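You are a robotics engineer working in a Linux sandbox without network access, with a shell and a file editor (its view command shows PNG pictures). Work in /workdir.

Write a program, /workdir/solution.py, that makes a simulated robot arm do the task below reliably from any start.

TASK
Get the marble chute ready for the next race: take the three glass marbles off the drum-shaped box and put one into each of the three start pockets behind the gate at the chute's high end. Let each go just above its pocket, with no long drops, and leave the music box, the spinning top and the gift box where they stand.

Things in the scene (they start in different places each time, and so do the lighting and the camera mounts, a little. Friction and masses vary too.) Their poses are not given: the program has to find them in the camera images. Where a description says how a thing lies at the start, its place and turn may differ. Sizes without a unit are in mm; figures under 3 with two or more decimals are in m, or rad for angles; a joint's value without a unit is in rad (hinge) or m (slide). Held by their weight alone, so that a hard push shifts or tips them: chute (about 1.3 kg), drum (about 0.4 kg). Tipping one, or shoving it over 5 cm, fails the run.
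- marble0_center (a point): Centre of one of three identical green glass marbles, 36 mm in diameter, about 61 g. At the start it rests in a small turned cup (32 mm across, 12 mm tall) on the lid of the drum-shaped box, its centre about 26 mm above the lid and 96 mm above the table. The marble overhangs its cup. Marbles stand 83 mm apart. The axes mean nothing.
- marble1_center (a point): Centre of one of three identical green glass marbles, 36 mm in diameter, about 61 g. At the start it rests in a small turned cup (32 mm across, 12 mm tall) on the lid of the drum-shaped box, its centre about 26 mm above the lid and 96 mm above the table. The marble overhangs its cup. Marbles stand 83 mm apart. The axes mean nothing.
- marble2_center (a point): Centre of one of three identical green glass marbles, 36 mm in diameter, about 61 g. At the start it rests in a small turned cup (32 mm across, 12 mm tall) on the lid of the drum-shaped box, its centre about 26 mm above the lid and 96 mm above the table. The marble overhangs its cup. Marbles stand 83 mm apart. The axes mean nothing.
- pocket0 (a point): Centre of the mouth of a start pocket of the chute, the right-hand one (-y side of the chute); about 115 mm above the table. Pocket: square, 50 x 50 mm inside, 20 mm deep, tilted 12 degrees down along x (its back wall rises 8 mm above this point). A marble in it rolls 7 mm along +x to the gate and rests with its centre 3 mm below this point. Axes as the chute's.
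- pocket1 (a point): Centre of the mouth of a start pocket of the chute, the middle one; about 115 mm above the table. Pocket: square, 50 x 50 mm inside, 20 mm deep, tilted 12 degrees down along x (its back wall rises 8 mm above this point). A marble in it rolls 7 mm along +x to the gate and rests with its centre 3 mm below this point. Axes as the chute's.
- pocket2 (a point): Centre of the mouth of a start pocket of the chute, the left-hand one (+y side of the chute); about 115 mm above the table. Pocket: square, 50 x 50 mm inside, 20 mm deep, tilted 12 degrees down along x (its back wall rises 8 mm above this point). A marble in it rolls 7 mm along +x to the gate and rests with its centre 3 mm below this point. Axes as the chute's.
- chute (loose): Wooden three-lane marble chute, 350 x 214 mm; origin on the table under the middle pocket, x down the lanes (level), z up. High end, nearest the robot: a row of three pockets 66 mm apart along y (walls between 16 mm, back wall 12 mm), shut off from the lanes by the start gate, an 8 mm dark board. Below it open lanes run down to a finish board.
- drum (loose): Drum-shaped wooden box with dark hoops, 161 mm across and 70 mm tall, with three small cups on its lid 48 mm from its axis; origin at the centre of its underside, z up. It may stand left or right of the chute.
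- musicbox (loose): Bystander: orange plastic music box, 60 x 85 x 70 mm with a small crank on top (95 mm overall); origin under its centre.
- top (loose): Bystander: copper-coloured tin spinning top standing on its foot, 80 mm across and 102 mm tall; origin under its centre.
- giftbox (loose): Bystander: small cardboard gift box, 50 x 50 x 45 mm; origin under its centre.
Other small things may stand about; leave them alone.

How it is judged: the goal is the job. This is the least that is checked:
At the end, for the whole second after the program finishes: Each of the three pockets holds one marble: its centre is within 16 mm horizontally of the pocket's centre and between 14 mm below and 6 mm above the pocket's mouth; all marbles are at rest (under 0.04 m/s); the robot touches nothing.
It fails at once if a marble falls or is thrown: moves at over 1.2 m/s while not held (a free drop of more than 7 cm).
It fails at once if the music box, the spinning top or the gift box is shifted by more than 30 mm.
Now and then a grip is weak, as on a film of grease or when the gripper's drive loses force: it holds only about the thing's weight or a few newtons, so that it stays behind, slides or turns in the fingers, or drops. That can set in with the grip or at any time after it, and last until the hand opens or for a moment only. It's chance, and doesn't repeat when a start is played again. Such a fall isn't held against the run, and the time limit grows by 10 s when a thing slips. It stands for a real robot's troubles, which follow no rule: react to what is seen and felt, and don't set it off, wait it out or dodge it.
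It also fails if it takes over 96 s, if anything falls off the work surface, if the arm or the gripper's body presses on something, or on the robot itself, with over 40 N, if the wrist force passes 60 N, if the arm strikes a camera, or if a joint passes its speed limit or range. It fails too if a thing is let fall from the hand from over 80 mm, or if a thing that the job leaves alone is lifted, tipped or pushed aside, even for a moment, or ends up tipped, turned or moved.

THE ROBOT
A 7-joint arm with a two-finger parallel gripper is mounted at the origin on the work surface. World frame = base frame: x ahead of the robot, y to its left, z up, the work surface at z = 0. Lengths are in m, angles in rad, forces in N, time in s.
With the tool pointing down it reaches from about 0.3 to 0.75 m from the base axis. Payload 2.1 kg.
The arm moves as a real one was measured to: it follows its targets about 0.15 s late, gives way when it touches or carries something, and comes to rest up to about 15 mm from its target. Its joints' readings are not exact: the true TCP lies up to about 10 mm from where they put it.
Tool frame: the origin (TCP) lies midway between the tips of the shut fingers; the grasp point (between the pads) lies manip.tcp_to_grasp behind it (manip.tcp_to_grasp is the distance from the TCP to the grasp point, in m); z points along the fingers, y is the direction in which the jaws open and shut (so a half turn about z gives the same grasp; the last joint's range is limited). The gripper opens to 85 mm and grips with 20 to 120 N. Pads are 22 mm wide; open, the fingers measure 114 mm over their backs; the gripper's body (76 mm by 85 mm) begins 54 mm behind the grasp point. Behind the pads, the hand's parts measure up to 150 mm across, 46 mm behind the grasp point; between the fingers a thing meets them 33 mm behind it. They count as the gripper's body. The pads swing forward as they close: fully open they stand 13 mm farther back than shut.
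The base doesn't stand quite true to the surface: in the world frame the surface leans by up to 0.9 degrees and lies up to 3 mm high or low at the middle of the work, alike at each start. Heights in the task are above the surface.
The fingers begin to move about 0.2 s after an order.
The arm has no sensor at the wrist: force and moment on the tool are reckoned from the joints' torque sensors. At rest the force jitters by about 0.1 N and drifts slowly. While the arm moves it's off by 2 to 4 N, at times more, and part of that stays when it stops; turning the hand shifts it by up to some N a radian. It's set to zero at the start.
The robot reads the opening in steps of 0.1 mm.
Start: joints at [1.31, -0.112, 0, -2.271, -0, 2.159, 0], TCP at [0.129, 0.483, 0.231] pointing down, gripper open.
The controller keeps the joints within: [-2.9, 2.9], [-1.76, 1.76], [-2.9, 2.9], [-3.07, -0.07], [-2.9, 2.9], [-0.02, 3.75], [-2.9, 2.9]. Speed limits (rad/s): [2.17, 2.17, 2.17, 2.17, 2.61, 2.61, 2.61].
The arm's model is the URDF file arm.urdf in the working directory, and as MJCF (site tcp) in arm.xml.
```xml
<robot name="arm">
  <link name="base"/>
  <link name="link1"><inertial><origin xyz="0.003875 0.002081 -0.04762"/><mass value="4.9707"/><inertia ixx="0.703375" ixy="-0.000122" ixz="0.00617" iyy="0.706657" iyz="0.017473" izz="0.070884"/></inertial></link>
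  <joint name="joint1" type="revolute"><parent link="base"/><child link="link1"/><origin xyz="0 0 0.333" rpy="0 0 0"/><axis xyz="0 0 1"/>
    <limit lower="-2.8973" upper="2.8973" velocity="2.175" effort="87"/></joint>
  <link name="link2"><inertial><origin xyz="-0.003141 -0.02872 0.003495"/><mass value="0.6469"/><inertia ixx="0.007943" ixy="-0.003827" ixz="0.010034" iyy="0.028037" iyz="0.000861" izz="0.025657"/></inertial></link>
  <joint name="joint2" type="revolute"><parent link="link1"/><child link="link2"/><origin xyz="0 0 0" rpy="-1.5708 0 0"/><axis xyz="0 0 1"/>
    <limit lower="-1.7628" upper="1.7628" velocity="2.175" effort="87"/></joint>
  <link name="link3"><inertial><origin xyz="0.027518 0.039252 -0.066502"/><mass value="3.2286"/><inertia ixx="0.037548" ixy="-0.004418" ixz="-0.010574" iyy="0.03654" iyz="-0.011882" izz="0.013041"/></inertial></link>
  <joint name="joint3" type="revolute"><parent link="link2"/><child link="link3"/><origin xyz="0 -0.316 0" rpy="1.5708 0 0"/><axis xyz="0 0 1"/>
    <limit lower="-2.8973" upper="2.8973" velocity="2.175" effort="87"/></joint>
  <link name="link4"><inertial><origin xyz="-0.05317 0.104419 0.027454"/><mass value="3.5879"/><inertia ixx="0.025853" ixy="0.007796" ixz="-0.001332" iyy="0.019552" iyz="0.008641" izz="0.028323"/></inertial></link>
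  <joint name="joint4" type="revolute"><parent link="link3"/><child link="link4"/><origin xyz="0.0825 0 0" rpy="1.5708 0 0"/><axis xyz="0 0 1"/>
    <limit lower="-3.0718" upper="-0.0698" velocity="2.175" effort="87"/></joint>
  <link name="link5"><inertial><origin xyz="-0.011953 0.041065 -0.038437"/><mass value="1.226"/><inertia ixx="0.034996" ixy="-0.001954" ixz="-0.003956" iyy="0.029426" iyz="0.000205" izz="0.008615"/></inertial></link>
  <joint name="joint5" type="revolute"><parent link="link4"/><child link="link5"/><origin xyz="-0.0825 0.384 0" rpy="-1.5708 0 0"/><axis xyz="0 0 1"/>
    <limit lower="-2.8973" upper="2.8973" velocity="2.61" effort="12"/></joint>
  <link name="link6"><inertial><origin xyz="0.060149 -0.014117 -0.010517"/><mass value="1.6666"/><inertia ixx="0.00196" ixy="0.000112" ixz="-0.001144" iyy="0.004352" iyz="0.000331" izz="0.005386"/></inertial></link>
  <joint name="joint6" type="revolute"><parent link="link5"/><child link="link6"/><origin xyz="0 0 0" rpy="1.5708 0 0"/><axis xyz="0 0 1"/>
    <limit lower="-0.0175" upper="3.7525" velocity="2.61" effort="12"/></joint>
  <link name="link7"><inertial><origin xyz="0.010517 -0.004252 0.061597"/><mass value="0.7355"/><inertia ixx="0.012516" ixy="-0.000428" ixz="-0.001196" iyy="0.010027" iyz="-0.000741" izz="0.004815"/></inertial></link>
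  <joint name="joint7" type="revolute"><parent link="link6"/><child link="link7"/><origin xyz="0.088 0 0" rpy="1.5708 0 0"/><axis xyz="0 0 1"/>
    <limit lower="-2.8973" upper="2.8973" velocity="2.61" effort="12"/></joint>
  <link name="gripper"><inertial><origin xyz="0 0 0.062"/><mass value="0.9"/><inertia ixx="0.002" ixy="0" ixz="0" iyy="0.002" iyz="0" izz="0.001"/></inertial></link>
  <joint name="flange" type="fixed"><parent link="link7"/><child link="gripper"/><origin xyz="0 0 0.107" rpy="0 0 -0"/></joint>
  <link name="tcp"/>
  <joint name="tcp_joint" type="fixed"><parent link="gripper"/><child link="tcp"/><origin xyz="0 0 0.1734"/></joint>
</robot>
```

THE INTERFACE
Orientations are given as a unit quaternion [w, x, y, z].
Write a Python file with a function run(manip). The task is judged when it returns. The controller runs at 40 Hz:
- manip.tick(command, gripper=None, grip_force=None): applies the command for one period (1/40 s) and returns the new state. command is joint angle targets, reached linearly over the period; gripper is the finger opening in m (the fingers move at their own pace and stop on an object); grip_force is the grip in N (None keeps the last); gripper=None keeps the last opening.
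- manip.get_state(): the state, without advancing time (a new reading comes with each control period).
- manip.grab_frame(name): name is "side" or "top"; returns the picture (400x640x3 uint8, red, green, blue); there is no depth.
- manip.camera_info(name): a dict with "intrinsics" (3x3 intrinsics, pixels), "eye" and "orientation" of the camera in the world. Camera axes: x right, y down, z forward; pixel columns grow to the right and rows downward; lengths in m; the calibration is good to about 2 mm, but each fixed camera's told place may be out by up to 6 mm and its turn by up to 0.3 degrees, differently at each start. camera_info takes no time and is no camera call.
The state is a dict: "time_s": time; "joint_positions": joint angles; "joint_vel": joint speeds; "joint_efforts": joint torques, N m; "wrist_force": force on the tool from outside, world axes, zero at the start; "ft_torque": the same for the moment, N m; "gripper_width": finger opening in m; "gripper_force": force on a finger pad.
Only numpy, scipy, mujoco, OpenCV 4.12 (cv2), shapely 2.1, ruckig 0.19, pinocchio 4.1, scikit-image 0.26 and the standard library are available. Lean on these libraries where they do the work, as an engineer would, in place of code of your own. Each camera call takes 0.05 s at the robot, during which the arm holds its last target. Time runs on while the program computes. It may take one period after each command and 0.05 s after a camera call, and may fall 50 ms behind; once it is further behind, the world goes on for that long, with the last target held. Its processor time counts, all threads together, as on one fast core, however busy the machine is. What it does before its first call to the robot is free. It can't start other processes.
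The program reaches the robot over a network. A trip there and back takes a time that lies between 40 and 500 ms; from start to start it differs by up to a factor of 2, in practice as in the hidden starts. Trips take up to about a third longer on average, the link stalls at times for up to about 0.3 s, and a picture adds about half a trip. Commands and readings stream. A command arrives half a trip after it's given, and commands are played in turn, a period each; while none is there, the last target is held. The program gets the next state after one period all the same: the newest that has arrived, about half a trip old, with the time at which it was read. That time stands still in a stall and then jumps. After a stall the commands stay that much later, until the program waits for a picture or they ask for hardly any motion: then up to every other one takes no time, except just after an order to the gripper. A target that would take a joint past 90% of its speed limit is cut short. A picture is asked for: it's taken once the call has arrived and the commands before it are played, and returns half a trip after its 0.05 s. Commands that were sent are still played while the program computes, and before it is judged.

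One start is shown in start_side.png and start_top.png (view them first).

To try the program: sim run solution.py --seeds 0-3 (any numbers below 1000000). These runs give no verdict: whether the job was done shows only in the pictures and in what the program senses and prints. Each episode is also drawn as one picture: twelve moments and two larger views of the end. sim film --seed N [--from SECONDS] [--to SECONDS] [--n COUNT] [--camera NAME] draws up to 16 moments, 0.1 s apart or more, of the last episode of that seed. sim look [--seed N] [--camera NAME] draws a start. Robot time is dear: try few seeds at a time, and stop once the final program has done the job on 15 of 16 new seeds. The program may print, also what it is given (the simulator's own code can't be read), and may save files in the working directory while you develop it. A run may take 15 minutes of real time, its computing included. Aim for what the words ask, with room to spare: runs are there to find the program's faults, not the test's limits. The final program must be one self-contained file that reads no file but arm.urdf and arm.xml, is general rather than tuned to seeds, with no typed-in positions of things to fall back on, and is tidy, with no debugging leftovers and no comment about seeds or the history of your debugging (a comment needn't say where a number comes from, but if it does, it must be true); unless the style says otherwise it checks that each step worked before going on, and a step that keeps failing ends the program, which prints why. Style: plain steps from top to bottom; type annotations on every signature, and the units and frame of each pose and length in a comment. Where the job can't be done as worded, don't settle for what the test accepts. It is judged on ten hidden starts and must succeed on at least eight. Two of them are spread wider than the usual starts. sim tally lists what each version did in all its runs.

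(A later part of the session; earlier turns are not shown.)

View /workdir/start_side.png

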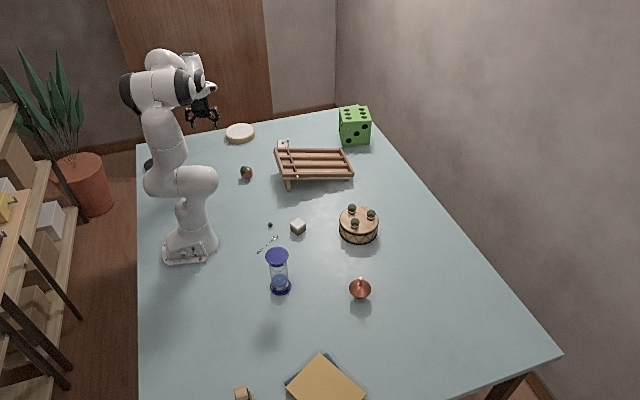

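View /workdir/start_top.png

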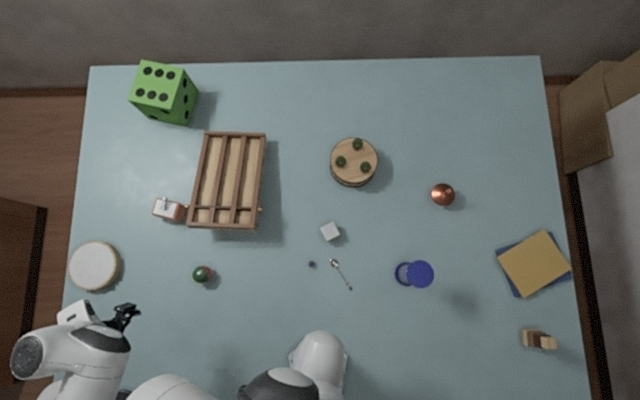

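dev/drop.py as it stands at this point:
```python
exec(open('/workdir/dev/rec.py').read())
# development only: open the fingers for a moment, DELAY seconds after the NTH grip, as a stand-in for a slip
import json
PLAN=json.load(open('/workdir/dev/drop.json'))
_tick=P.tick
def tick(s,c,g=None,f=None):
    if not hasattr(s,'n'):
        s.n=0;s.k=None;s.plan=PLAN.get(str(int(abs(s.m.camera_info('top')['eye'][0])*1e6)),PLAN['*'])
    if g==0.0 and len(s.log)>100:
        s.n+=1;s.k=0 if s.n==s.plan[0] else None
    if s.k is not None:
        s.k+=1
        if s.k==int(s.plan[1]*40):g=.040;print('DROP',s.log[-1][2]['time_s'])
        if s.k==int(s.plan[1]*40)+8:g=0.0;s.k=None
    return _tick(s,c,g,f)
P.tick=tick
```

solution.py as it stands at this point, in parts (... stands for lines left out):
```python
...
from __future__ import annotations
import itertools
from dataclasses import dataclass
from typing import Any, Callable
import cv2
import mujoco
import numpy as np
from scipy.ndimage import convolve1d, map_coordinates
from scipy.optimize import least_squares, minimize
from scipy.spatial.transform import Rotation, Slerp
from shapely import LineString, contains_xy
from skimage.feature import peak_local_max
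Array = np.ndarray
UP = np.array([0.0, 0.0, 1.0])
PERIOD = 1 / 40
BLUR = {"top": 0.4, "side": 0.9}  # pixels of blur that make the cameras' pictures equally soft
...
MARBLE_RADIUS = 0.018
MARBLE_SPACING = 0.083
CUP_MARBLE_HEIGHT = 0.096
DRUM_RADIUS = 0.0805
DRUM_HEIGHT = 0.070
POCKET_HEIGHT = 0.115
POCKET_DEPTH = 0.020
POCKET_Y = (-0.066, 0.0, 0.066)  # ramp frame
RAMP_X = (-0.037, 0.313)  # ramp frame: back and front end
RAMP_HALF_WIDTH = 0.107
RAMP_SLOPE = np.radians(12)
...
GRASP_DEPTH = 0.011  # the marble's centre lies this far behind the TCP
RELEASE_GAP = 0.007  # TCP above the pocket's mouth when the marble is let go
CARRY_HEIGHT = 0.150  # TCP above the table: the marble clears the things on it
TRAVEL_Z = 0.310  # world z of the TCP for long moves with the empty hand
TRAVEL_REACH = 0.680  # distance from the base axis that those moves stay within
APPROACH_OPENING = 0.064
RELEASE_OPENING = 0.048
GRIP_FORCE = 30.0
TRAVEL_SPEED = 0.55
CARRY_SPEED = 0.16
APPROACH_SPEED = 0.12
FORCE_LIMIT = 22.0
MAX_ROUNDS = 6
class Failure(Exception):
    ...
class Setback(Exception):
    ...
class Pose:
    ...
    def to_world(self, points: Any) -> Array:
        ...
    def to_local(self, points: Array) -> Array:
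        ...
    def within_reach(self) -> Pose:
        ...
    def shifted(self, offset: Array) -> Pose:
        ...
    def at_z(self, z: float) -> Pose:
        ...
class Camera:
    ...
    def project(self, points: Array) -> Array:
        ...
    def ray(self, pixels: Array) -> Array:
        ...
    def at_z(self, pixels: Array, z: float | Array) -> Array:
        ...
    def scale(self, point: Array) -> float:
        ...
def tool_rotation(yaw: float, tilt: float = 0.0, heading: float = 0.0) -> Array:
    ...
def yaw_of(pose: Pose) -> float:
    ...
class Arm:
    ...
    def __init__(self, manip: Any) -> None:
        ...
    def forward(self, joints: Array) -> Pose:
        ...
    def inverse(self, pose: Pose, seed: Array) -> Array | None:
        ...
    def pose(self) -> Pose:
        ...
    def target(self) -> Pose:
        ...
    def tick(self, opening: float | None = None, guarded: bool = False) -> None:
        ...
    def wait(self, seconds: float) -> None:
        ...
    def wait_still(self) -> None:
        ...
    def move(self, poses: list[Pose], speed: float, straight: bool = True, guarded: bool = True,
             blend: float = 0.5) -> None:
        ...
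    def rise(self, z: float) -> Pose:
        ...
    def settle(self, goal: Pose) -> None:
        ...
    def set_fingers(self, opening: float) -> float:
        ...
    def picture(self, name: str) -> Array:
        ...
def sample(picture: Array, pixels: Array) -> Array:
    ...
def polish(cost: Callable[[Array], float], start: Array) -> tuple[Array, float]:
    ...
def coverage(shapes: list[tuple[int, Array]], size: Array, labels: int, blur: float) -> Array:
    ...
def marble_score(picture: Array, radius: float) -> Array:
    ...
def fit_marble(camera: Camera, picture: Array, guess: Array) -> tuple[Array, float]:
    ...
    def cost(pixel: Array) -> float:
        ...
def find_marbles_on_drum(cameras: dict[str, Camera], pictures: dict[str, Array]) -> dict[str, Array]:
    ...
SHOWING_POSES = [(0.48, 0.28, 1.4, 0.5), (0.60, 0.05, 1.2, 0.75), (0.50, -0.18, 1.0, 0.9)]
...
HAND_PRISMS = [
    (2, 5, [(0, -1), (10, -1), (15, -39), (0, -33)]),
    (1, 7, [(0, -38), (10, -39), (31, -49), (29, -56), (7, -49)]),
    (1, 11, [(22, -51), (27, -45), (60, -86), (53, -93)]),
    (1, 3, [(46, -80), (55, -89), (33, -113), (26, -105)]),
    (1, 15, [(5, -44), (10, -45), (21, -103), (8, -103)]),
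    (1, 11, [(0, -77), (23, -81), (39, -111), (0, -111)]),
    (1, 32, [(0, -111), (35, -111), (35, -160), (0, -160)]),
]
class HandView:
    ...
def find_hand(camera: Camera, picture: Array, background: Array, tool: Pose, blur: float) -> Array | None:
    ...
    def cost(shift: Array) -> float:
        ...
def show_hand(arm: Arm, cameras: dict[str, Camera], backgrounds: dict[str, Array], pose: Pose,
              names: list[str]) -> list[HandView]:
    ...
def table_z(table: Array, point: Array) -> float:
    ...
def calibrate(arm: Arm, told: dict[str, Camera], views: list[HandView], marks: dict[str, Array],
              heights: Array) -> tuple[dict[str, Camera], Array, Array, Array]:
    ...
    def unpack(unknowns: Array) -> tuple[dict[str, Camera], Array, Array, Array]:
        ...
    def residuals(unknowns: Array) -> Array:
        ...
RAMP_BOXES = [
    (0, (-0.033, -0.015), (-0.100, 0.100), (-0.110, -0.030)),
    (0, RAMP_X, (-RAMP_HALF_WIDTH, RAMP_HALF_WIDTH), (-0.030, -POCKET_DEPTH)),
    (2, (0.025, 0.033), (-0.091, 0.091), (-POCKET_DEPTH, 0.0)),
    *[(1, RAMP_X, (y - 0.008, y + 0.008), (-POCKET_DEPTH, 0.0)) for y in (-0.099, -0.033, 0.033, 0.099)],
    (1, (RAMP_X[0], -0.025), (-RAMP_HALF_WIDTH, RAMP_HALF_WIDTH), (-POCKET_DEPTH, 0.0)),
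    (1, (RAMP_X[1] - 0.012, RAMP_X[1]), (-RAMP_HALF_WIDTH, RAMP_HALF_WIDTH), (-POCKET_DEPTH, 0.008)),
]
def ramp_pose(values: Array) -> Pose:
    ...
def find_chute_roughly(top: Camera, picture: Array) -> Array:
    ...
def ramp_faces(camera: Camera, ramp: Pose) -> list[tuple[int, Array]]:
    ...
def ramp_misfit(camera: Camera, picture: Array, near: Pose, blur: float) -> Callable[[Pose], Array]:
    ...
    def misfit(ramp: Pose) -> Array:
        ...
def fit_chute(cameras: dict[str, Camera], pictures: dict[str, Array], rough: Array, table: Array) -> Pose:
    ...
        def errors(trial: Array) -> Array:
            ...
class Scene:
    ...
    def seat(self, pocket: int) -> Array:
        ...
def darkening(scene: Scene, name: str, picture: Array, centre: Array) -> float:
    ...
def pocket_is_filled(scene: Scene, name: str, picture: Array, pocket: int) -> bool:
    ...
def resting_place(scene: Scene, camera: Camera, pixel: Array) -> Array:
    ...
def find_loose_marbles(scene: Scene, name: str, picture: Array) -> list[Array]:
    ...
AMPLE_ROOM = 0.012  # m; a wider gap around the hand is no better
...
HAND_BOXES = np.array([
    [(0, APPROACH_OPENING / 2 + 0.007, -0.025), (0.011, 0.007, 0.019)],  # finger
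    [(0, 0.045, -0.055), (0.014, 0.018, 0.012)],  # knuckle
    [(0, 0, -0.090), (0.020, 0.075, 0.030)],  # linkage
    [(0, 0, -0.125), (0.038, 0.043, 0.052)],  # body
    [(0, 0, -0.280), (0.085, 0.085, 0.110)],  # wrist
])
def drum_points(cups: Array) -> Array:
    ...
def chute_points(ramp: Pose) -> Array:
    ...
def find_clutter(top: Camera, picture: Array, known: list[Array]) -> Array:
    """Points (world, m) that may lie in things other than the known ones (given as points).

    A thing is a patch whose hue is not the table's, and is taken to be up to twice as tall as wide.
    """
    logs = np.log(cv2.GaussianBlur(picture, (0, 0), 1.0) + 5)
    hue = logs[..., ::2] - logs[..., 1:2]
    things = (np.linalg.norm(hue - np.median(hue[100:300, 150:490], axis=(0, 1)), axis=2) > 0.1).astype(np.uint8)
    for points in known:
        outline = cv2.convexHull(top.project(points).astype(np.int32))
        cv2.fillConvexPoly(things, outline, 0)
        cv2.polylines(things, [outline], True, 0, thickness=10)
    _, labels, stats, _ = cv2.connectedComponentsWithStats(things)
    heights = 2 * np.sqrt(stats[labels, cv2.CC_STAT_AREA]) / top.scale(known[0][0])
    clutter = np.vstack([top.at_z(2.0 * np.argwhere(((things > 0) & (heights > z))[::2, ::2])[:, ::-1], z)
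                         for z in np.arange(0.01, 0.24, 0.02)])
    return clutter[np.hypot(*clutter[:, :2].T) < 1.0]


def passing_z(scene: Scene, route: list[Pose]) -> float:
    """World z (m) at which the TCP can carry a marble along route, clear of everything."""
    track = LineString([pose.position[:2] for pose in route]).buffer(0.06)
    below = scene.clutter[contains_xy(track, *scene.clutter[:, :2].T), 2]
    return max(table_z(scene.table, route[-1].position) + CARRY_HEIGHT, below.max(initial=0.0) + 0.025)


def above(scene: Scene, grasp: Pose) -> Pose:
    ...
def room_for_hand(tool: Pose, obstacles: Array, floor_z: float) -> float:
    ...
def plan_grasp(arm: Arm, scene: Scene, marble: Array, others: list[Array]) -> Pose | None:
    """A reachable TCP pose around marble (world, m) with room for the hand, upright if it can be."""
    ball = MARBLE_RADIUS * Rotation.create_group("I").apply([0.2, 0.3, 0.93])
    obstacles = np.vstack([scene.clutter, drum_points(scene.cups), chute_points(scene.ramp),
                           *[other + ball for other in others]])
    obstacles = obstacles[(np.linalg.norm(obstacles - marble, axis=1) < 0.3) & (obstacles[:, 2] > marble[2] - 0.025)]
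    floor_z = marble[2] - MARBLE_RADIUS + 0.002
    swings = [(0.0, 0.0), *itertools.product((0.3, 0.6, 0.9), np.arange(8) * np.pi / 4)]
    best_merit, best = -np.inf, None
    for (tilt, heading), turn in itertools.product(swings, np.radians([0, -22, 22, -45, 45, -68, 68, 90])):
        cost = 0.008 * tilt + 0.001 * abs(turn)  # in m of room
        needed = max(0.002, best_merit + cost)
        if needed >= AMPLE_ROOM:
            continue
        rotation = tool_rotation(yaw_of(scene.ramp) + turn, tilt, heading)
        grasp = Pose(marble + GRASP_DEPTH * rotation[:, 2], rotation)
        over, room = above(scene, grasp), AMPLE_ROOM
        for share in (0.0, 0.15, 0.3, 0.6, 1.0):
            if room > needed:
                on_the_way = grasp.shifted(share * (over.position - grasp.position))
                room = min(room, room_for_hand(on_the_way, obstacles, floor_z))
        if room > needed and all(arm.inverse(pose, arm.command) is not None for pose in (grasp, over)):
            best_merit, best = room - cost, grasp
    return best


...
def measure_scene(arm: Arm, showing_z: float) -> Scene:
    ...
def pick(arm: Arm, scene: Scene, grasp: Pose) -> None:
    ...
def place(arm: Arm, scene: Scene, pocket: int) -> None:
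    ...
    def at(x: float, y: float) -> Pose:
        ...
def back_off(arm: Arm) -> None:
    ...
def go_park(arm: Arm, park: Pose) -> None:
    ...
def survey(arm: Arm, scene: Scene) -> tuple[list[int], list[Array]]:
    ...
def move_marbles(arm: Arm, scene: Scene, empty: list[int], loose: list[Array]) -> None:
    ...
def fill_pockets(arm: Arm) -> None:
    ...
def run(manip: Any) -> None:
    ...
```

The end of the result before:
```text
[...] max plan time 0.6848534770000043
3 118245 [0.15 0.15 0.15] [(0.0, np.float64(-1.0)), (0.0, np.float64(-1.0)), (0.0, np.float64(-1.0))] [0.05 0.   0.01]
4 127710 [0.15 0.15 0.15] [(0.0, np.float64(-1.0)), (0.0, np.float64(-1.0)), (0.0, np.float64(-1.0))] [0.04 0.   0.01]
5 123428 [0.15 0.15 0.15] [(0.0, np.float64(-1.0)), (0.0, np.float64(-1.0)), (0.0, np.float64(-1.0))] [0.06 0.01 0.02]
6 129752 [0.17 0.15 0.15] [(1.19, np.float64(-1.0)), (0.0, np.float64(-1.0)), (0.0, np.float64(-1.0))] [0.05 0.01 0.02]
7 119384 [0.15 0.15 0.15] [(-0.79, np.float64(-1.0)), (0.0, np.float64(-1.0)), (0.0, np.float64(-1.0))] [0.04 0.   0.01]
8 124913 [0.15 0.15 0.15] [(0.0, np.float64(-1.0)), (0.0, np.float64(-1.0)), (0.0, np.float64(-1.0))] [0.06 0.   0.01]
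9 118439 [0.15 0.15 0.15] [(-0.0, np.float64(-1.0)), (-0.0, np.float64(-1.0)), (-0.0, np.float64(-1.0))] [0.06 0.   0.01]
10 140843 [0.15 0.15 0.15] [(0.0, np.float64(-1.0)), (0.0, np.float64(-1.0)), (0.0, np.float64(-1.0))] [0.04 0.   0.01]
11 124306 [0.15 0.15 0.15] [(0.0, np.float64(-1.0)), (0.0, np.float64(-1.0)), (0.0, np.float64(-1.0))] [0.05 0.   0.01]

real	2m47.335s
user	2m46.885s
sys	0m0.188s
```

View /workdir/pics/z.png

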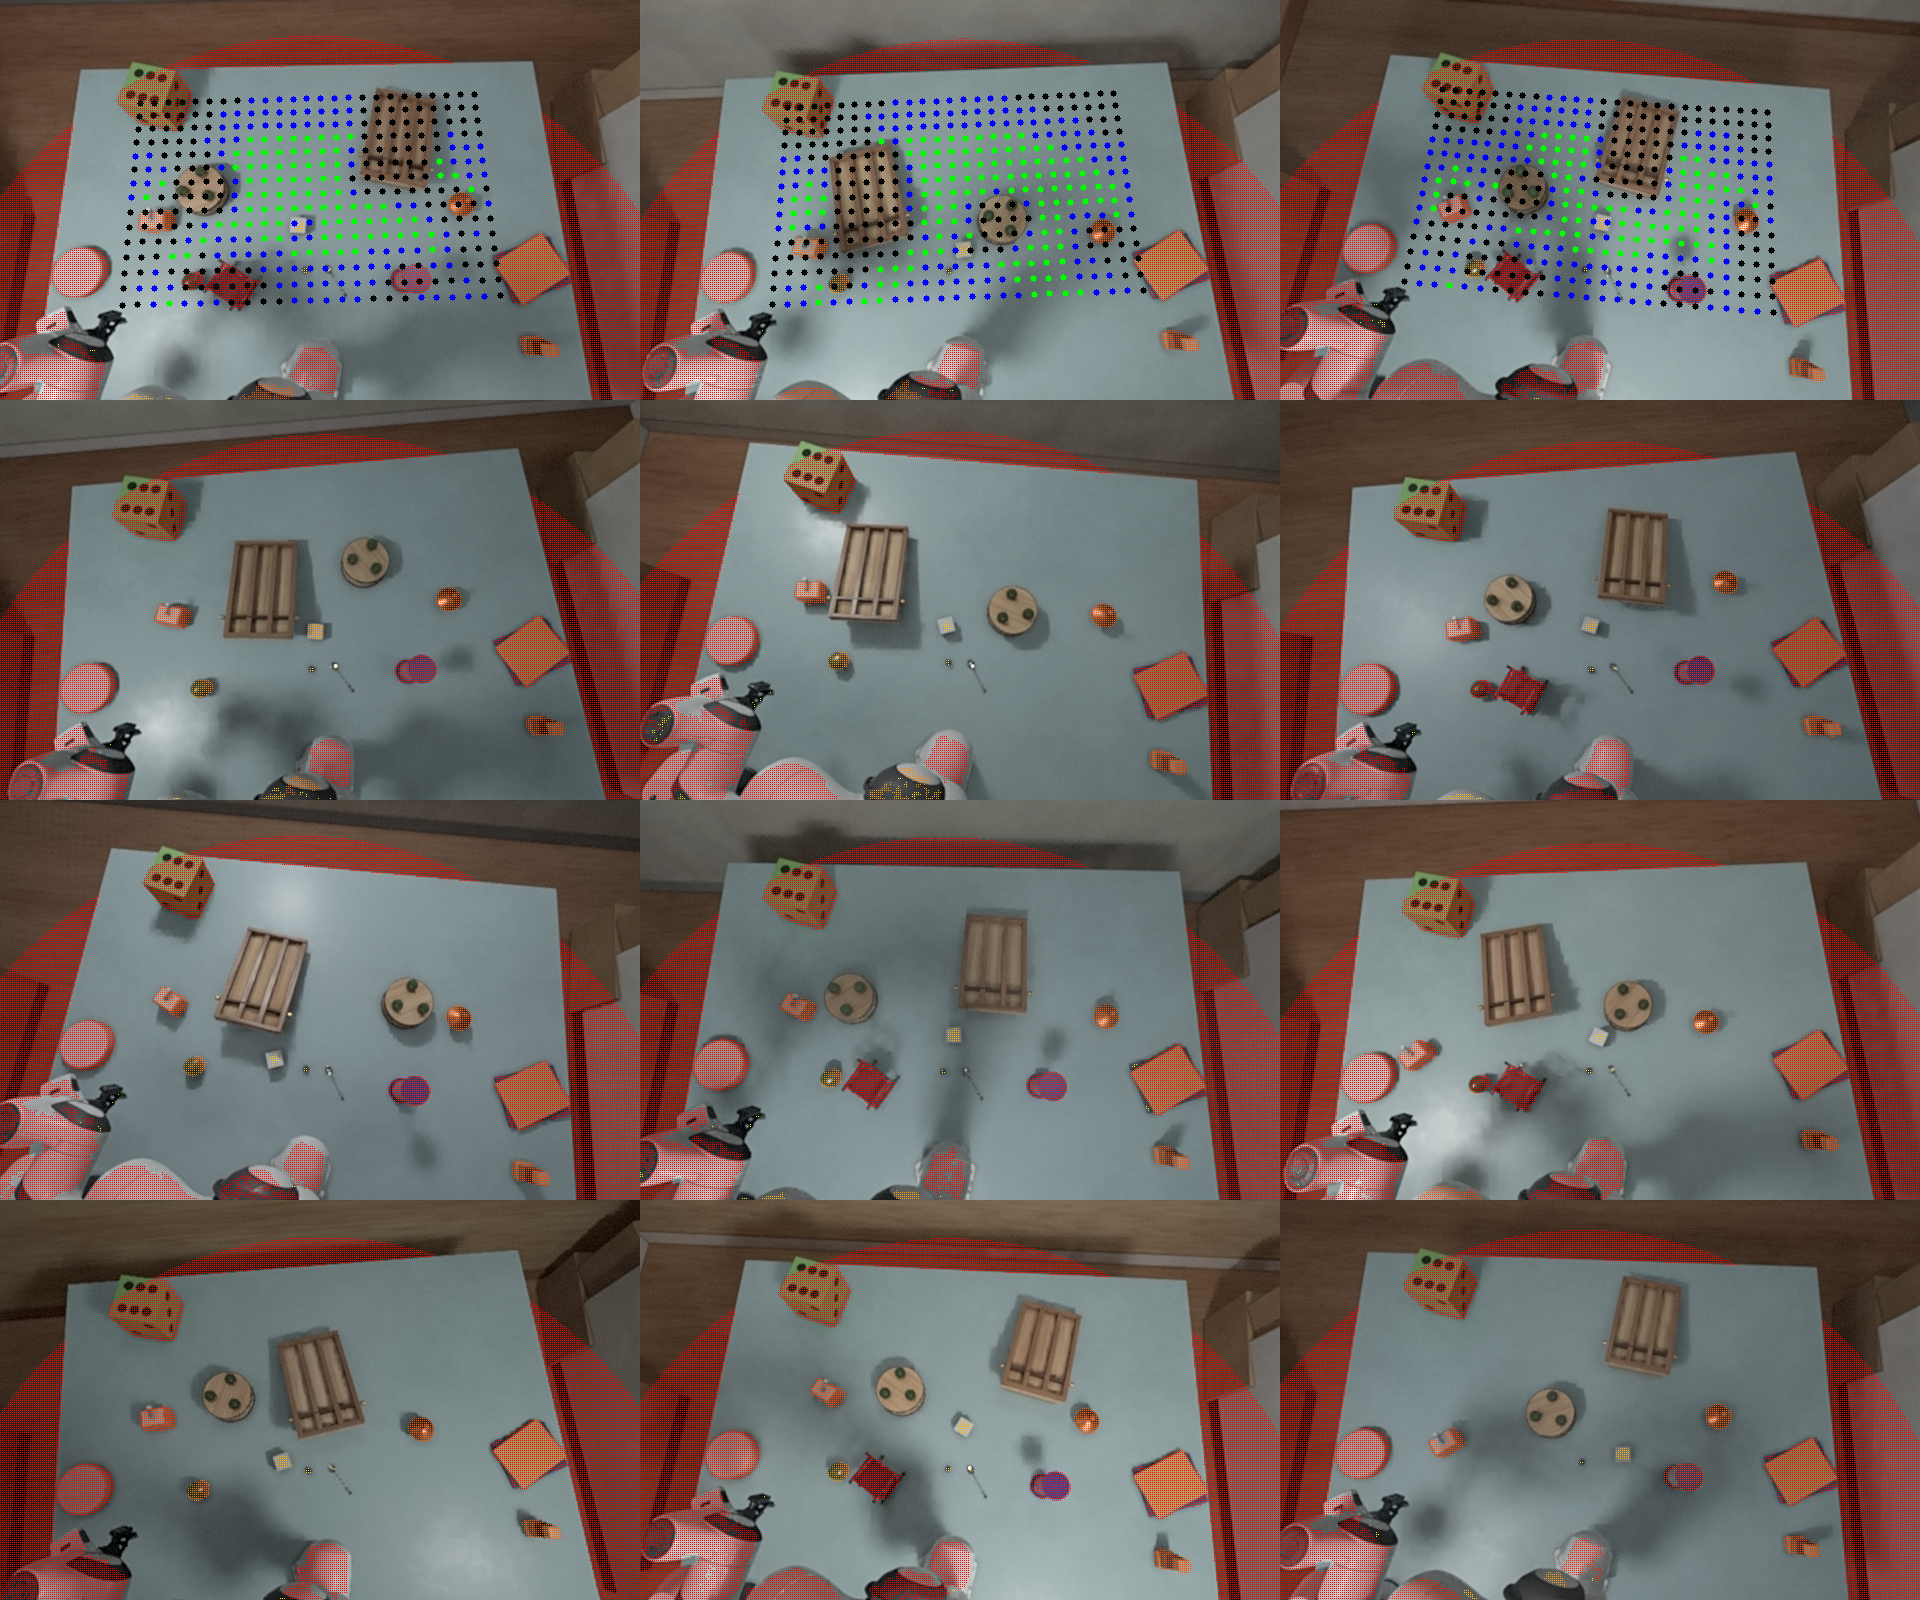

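```bash
cd /workdir; python - <<'E'
s=open('solution.py').read()
a=s.index("    clutter = np.vstack([top.at_z(2.0");b=s.index("def passing_z")
s=s[:a]+'''    clutter = np.vstack([top.at_z(2.0 * np.argwhere(((things > 0) & (heights > z))[::2, ::2])[:, ::-1], z)
                         for z in np.arange(0.01, 0.24, 0.02)])
    clutter = clutter[np.hypot(*clutter[:, :2].T) < 1.0]
    # Things stand on the table, so the spot below a point must lie in or near a patch too.
    standing = sample(cv2.dilate(things, np.ones((9, 9))), top.project(clutter * [1, 1, 0])) > 0
    return clutter[standing]


'''+s[b:]
s=s.replace("axis=2) > 0.1).astype","axis=2) > 0.09).astype")
s=s.replace('''        over, room = above(scene, grasp), AMPLE_ROOM
''','''        if np.hypot(*grasp.to_world([0, 0, -0.28])[:2]) < 0.27:  # the wrist would come close to the arm's base
            continue
        over, room = above(scene, grasp), AMPLE_ROOM
''')
open('solution.py','w').write(s)
E
sed -i 's/if k<3:/if k<0:/' dev/t3.py; OMP_NUM_THREADS=1 python dev/t3.py
echo '{"*":[1,3.2],"261375":[2,2.3],"237941":[1,4.2],"246700":[3,3.6],"273891":[2,2.0],"233464":[1,4.9],"254116":[2,6.2]}' > dev/drop.json;  sim run dev/drop.py --seeds 3-7
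```

```text
0 89566 [0.15 0.15 0.15] [(0.0, np.float64(-1.0)), (0.0, np.float64(-1.0)), (0.0, np.float64(-1.0))] [0.09 0.   0.01]
1 90095 [0.15 0.15 0.15] [(0.0, np.float64(-1.0)), (0.0, np.float64(-1.0)), (0.0, np.float64(-1.0))] [0.08 0.   0.01]
2 109840 [0.15 0.15 0.15] [(0.0, np.float64(-1.0)), (0.0, np.float64(-1.0)), (0.0, np.float64(-1.0))] [0.06 0.   0.01]
3 87190 [0.15 0.15 0.15] [(0.0, np.float64(-1.0)), (0.0, np.float64(-1.0)), (0.0, np.float64(-1.0))] [0.06 0.   0.01]
4 107026 [0.15 0.15 0.15] [(0.0, np.float64(-1.0)), (0.0, np.float64(-1.0)), (0.0, np.float64(-1.0))] [0.07 0.   0.01]
5 93247 [0.15 0.15 0.15] [(0.0, np.float64(-1.0)), (0.0, np.float64(-1.0)), (0.0, np.float64(-1.0))] [0.07 0.   0.01]
6 103917 [0.15 0.15 0.15] [(0.0, np.float64(-1.0)), (0.0, np.float64(-1.0)), (0.0, np.float64(-1.0))] [0.07 0.   0.01]
7 89661 [0.15 0.15 0.15] [(0.0, np.float64(-1.0)), (0.0, np.float64(-1.0)), (0.0, np.float64(-1.0))] [0.07 0.   0.01]
8 95143 [0.15 0.15 0.15] [(0.0, np.float64(-1.0)), (0.0, np.float64(-1.0)), (0.0, np.float64(-1.0))] [0.07 0.   0.01]
9 84664 [0.15 0.15 0.15] [(-0.0, np.float64(-1.0)), (-0.0, np.float64(-1.0)), (-0.0, np.float64(-1.0))] [0.05 0.   0.01]
10 107623 [0.15 0.15 0.15] [(0.0, np.float64(-1.0)), (0.0, np.float64(-1.0)), (0.0, np.float64(-1.0))] [0.06 0.   0.01]
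11 94501 [0.15 0.15 0.15] [(0.0, np.float64(-1.0)), (0.0, np.float64(-1.0)), (0.0, np.float64(-1.0))] [0.05 0.   0.01]
seed 3: ran (77.54 s, 1.18 s of it while the program computed)
  peaks (forces smoothed over 0.04 s; joint_speed as a share of its limit): {'wrist_N': 5.32, 'joint_speed': 0.58}
  printed:
    27.8 s: the marble from [ 0.446 -0.148  0.093] is in pocket 2
    DROP 36.575
    37.3 s: the marble slipped out of the fingers; looking again
    57.4 s: the marble from [0.325 0.058 0.018] is in pocket 1
    73.6 s: the marble from [ 0.465 -0.229  0.092] is in pocket 0
    Done: a marble is seen in each of the three pockets.
    rec 261375
seed 4: ran (73.96 s, 1.11 s of it while the program computed)
  peaks (forces smoothed over 0.04 s; joint_speed as a share of its limit): {'wrist_N': 6.33, 'joint_speed': 0.55}
  printed:
    DROP 20.8583
    21.6 s: the marble slipped out of the fingers; looking again
    41.6 s: the marble from [ 0.509 -0.278  0.011] is in pocket 2
    55.5 s: the marble from [0.593 0.251 0.098] is in pocket 0
    69.6 s: the marble from [0.516 0.284 0.099] is in pocket 1
    Done: a marble is seen in each of the three pockets.
    rec 237941
seed 5: ran (77.21 s, 1.14 s of it while the program computed)
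  peaks (forces smoothed over 0.04 s; joint_speed as a share of its limit): {'wrist_N': 6.07, 'joint_speed': 0.62}
  printed:
    27.8 s: the marble from [ 0.633 -0.154  0.092] is in pocket 2
    43.5 s: the marble from [ 0.594 -0.227  0.092] is in pocket 1
    DROP 52.6
    53.4 s: the marble slipped out of the fingers; looking again
    73.3 s: the marble from [ 0.453 -0.04   0.018] is in pocket 0
    Done: a marble is seen in each of the three pockets.
    rec 246700
seed 6: ran (73.38 s, 2.24 s of it while the program computed)
  peaks (forces smoothed over 0.04 s; joint_speed as a share of its limit): {'wrist_N': 5.75, 'joint_speed': 0.56}
  printed:
    27.9 s: the marble from [0.553 0.285 0.097] is in pocket 0
    DROP 35.775
    36.6 s: the marble slipped out of the fingers; looking again
    57.0 s: the marble from [0.549 0.369 0.098] is in pocket 1
    Stopped: pockets [2] are empty, but no resting marble is in sight.
    rec 273891
seed 7: ran (76.99 s, 1.37 s of it while the program computed)
  peaks (forces smoothed over 0.04 s; joint_speed as a share of its limit): {'wrist_N': 5.19, 'joint_speed': 0.55}
  printed:
    DROP 22.025
    22.9 s: the marble slipped out of the fingers; looking again
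    40.6 s: the marble from [0.371 0.27  0.021] is in pocket 0
    56.9 s: the marble from [ 0.588 -0.299  0.091] is in pocket 2
    73.2 s: the marble from [ 0.517 -0.338  0.09 ] is in pocket 1
    Done: a marble is seen in each of the three pockets.
    rec 233464
seed 3 drawn, picture: /workdir/pics/film_31_3.png
seed 4 drawn, picture: /workdir/pics/film_31_4.png
seed 5 drawn, picture: /workdir/pics/film_31_5.png
seed 6 drawn, picture: /workdir/pics/film_31_6.png
seed 7 drawn, picture: /workdir/pics/film_31_7.png
5 run
```

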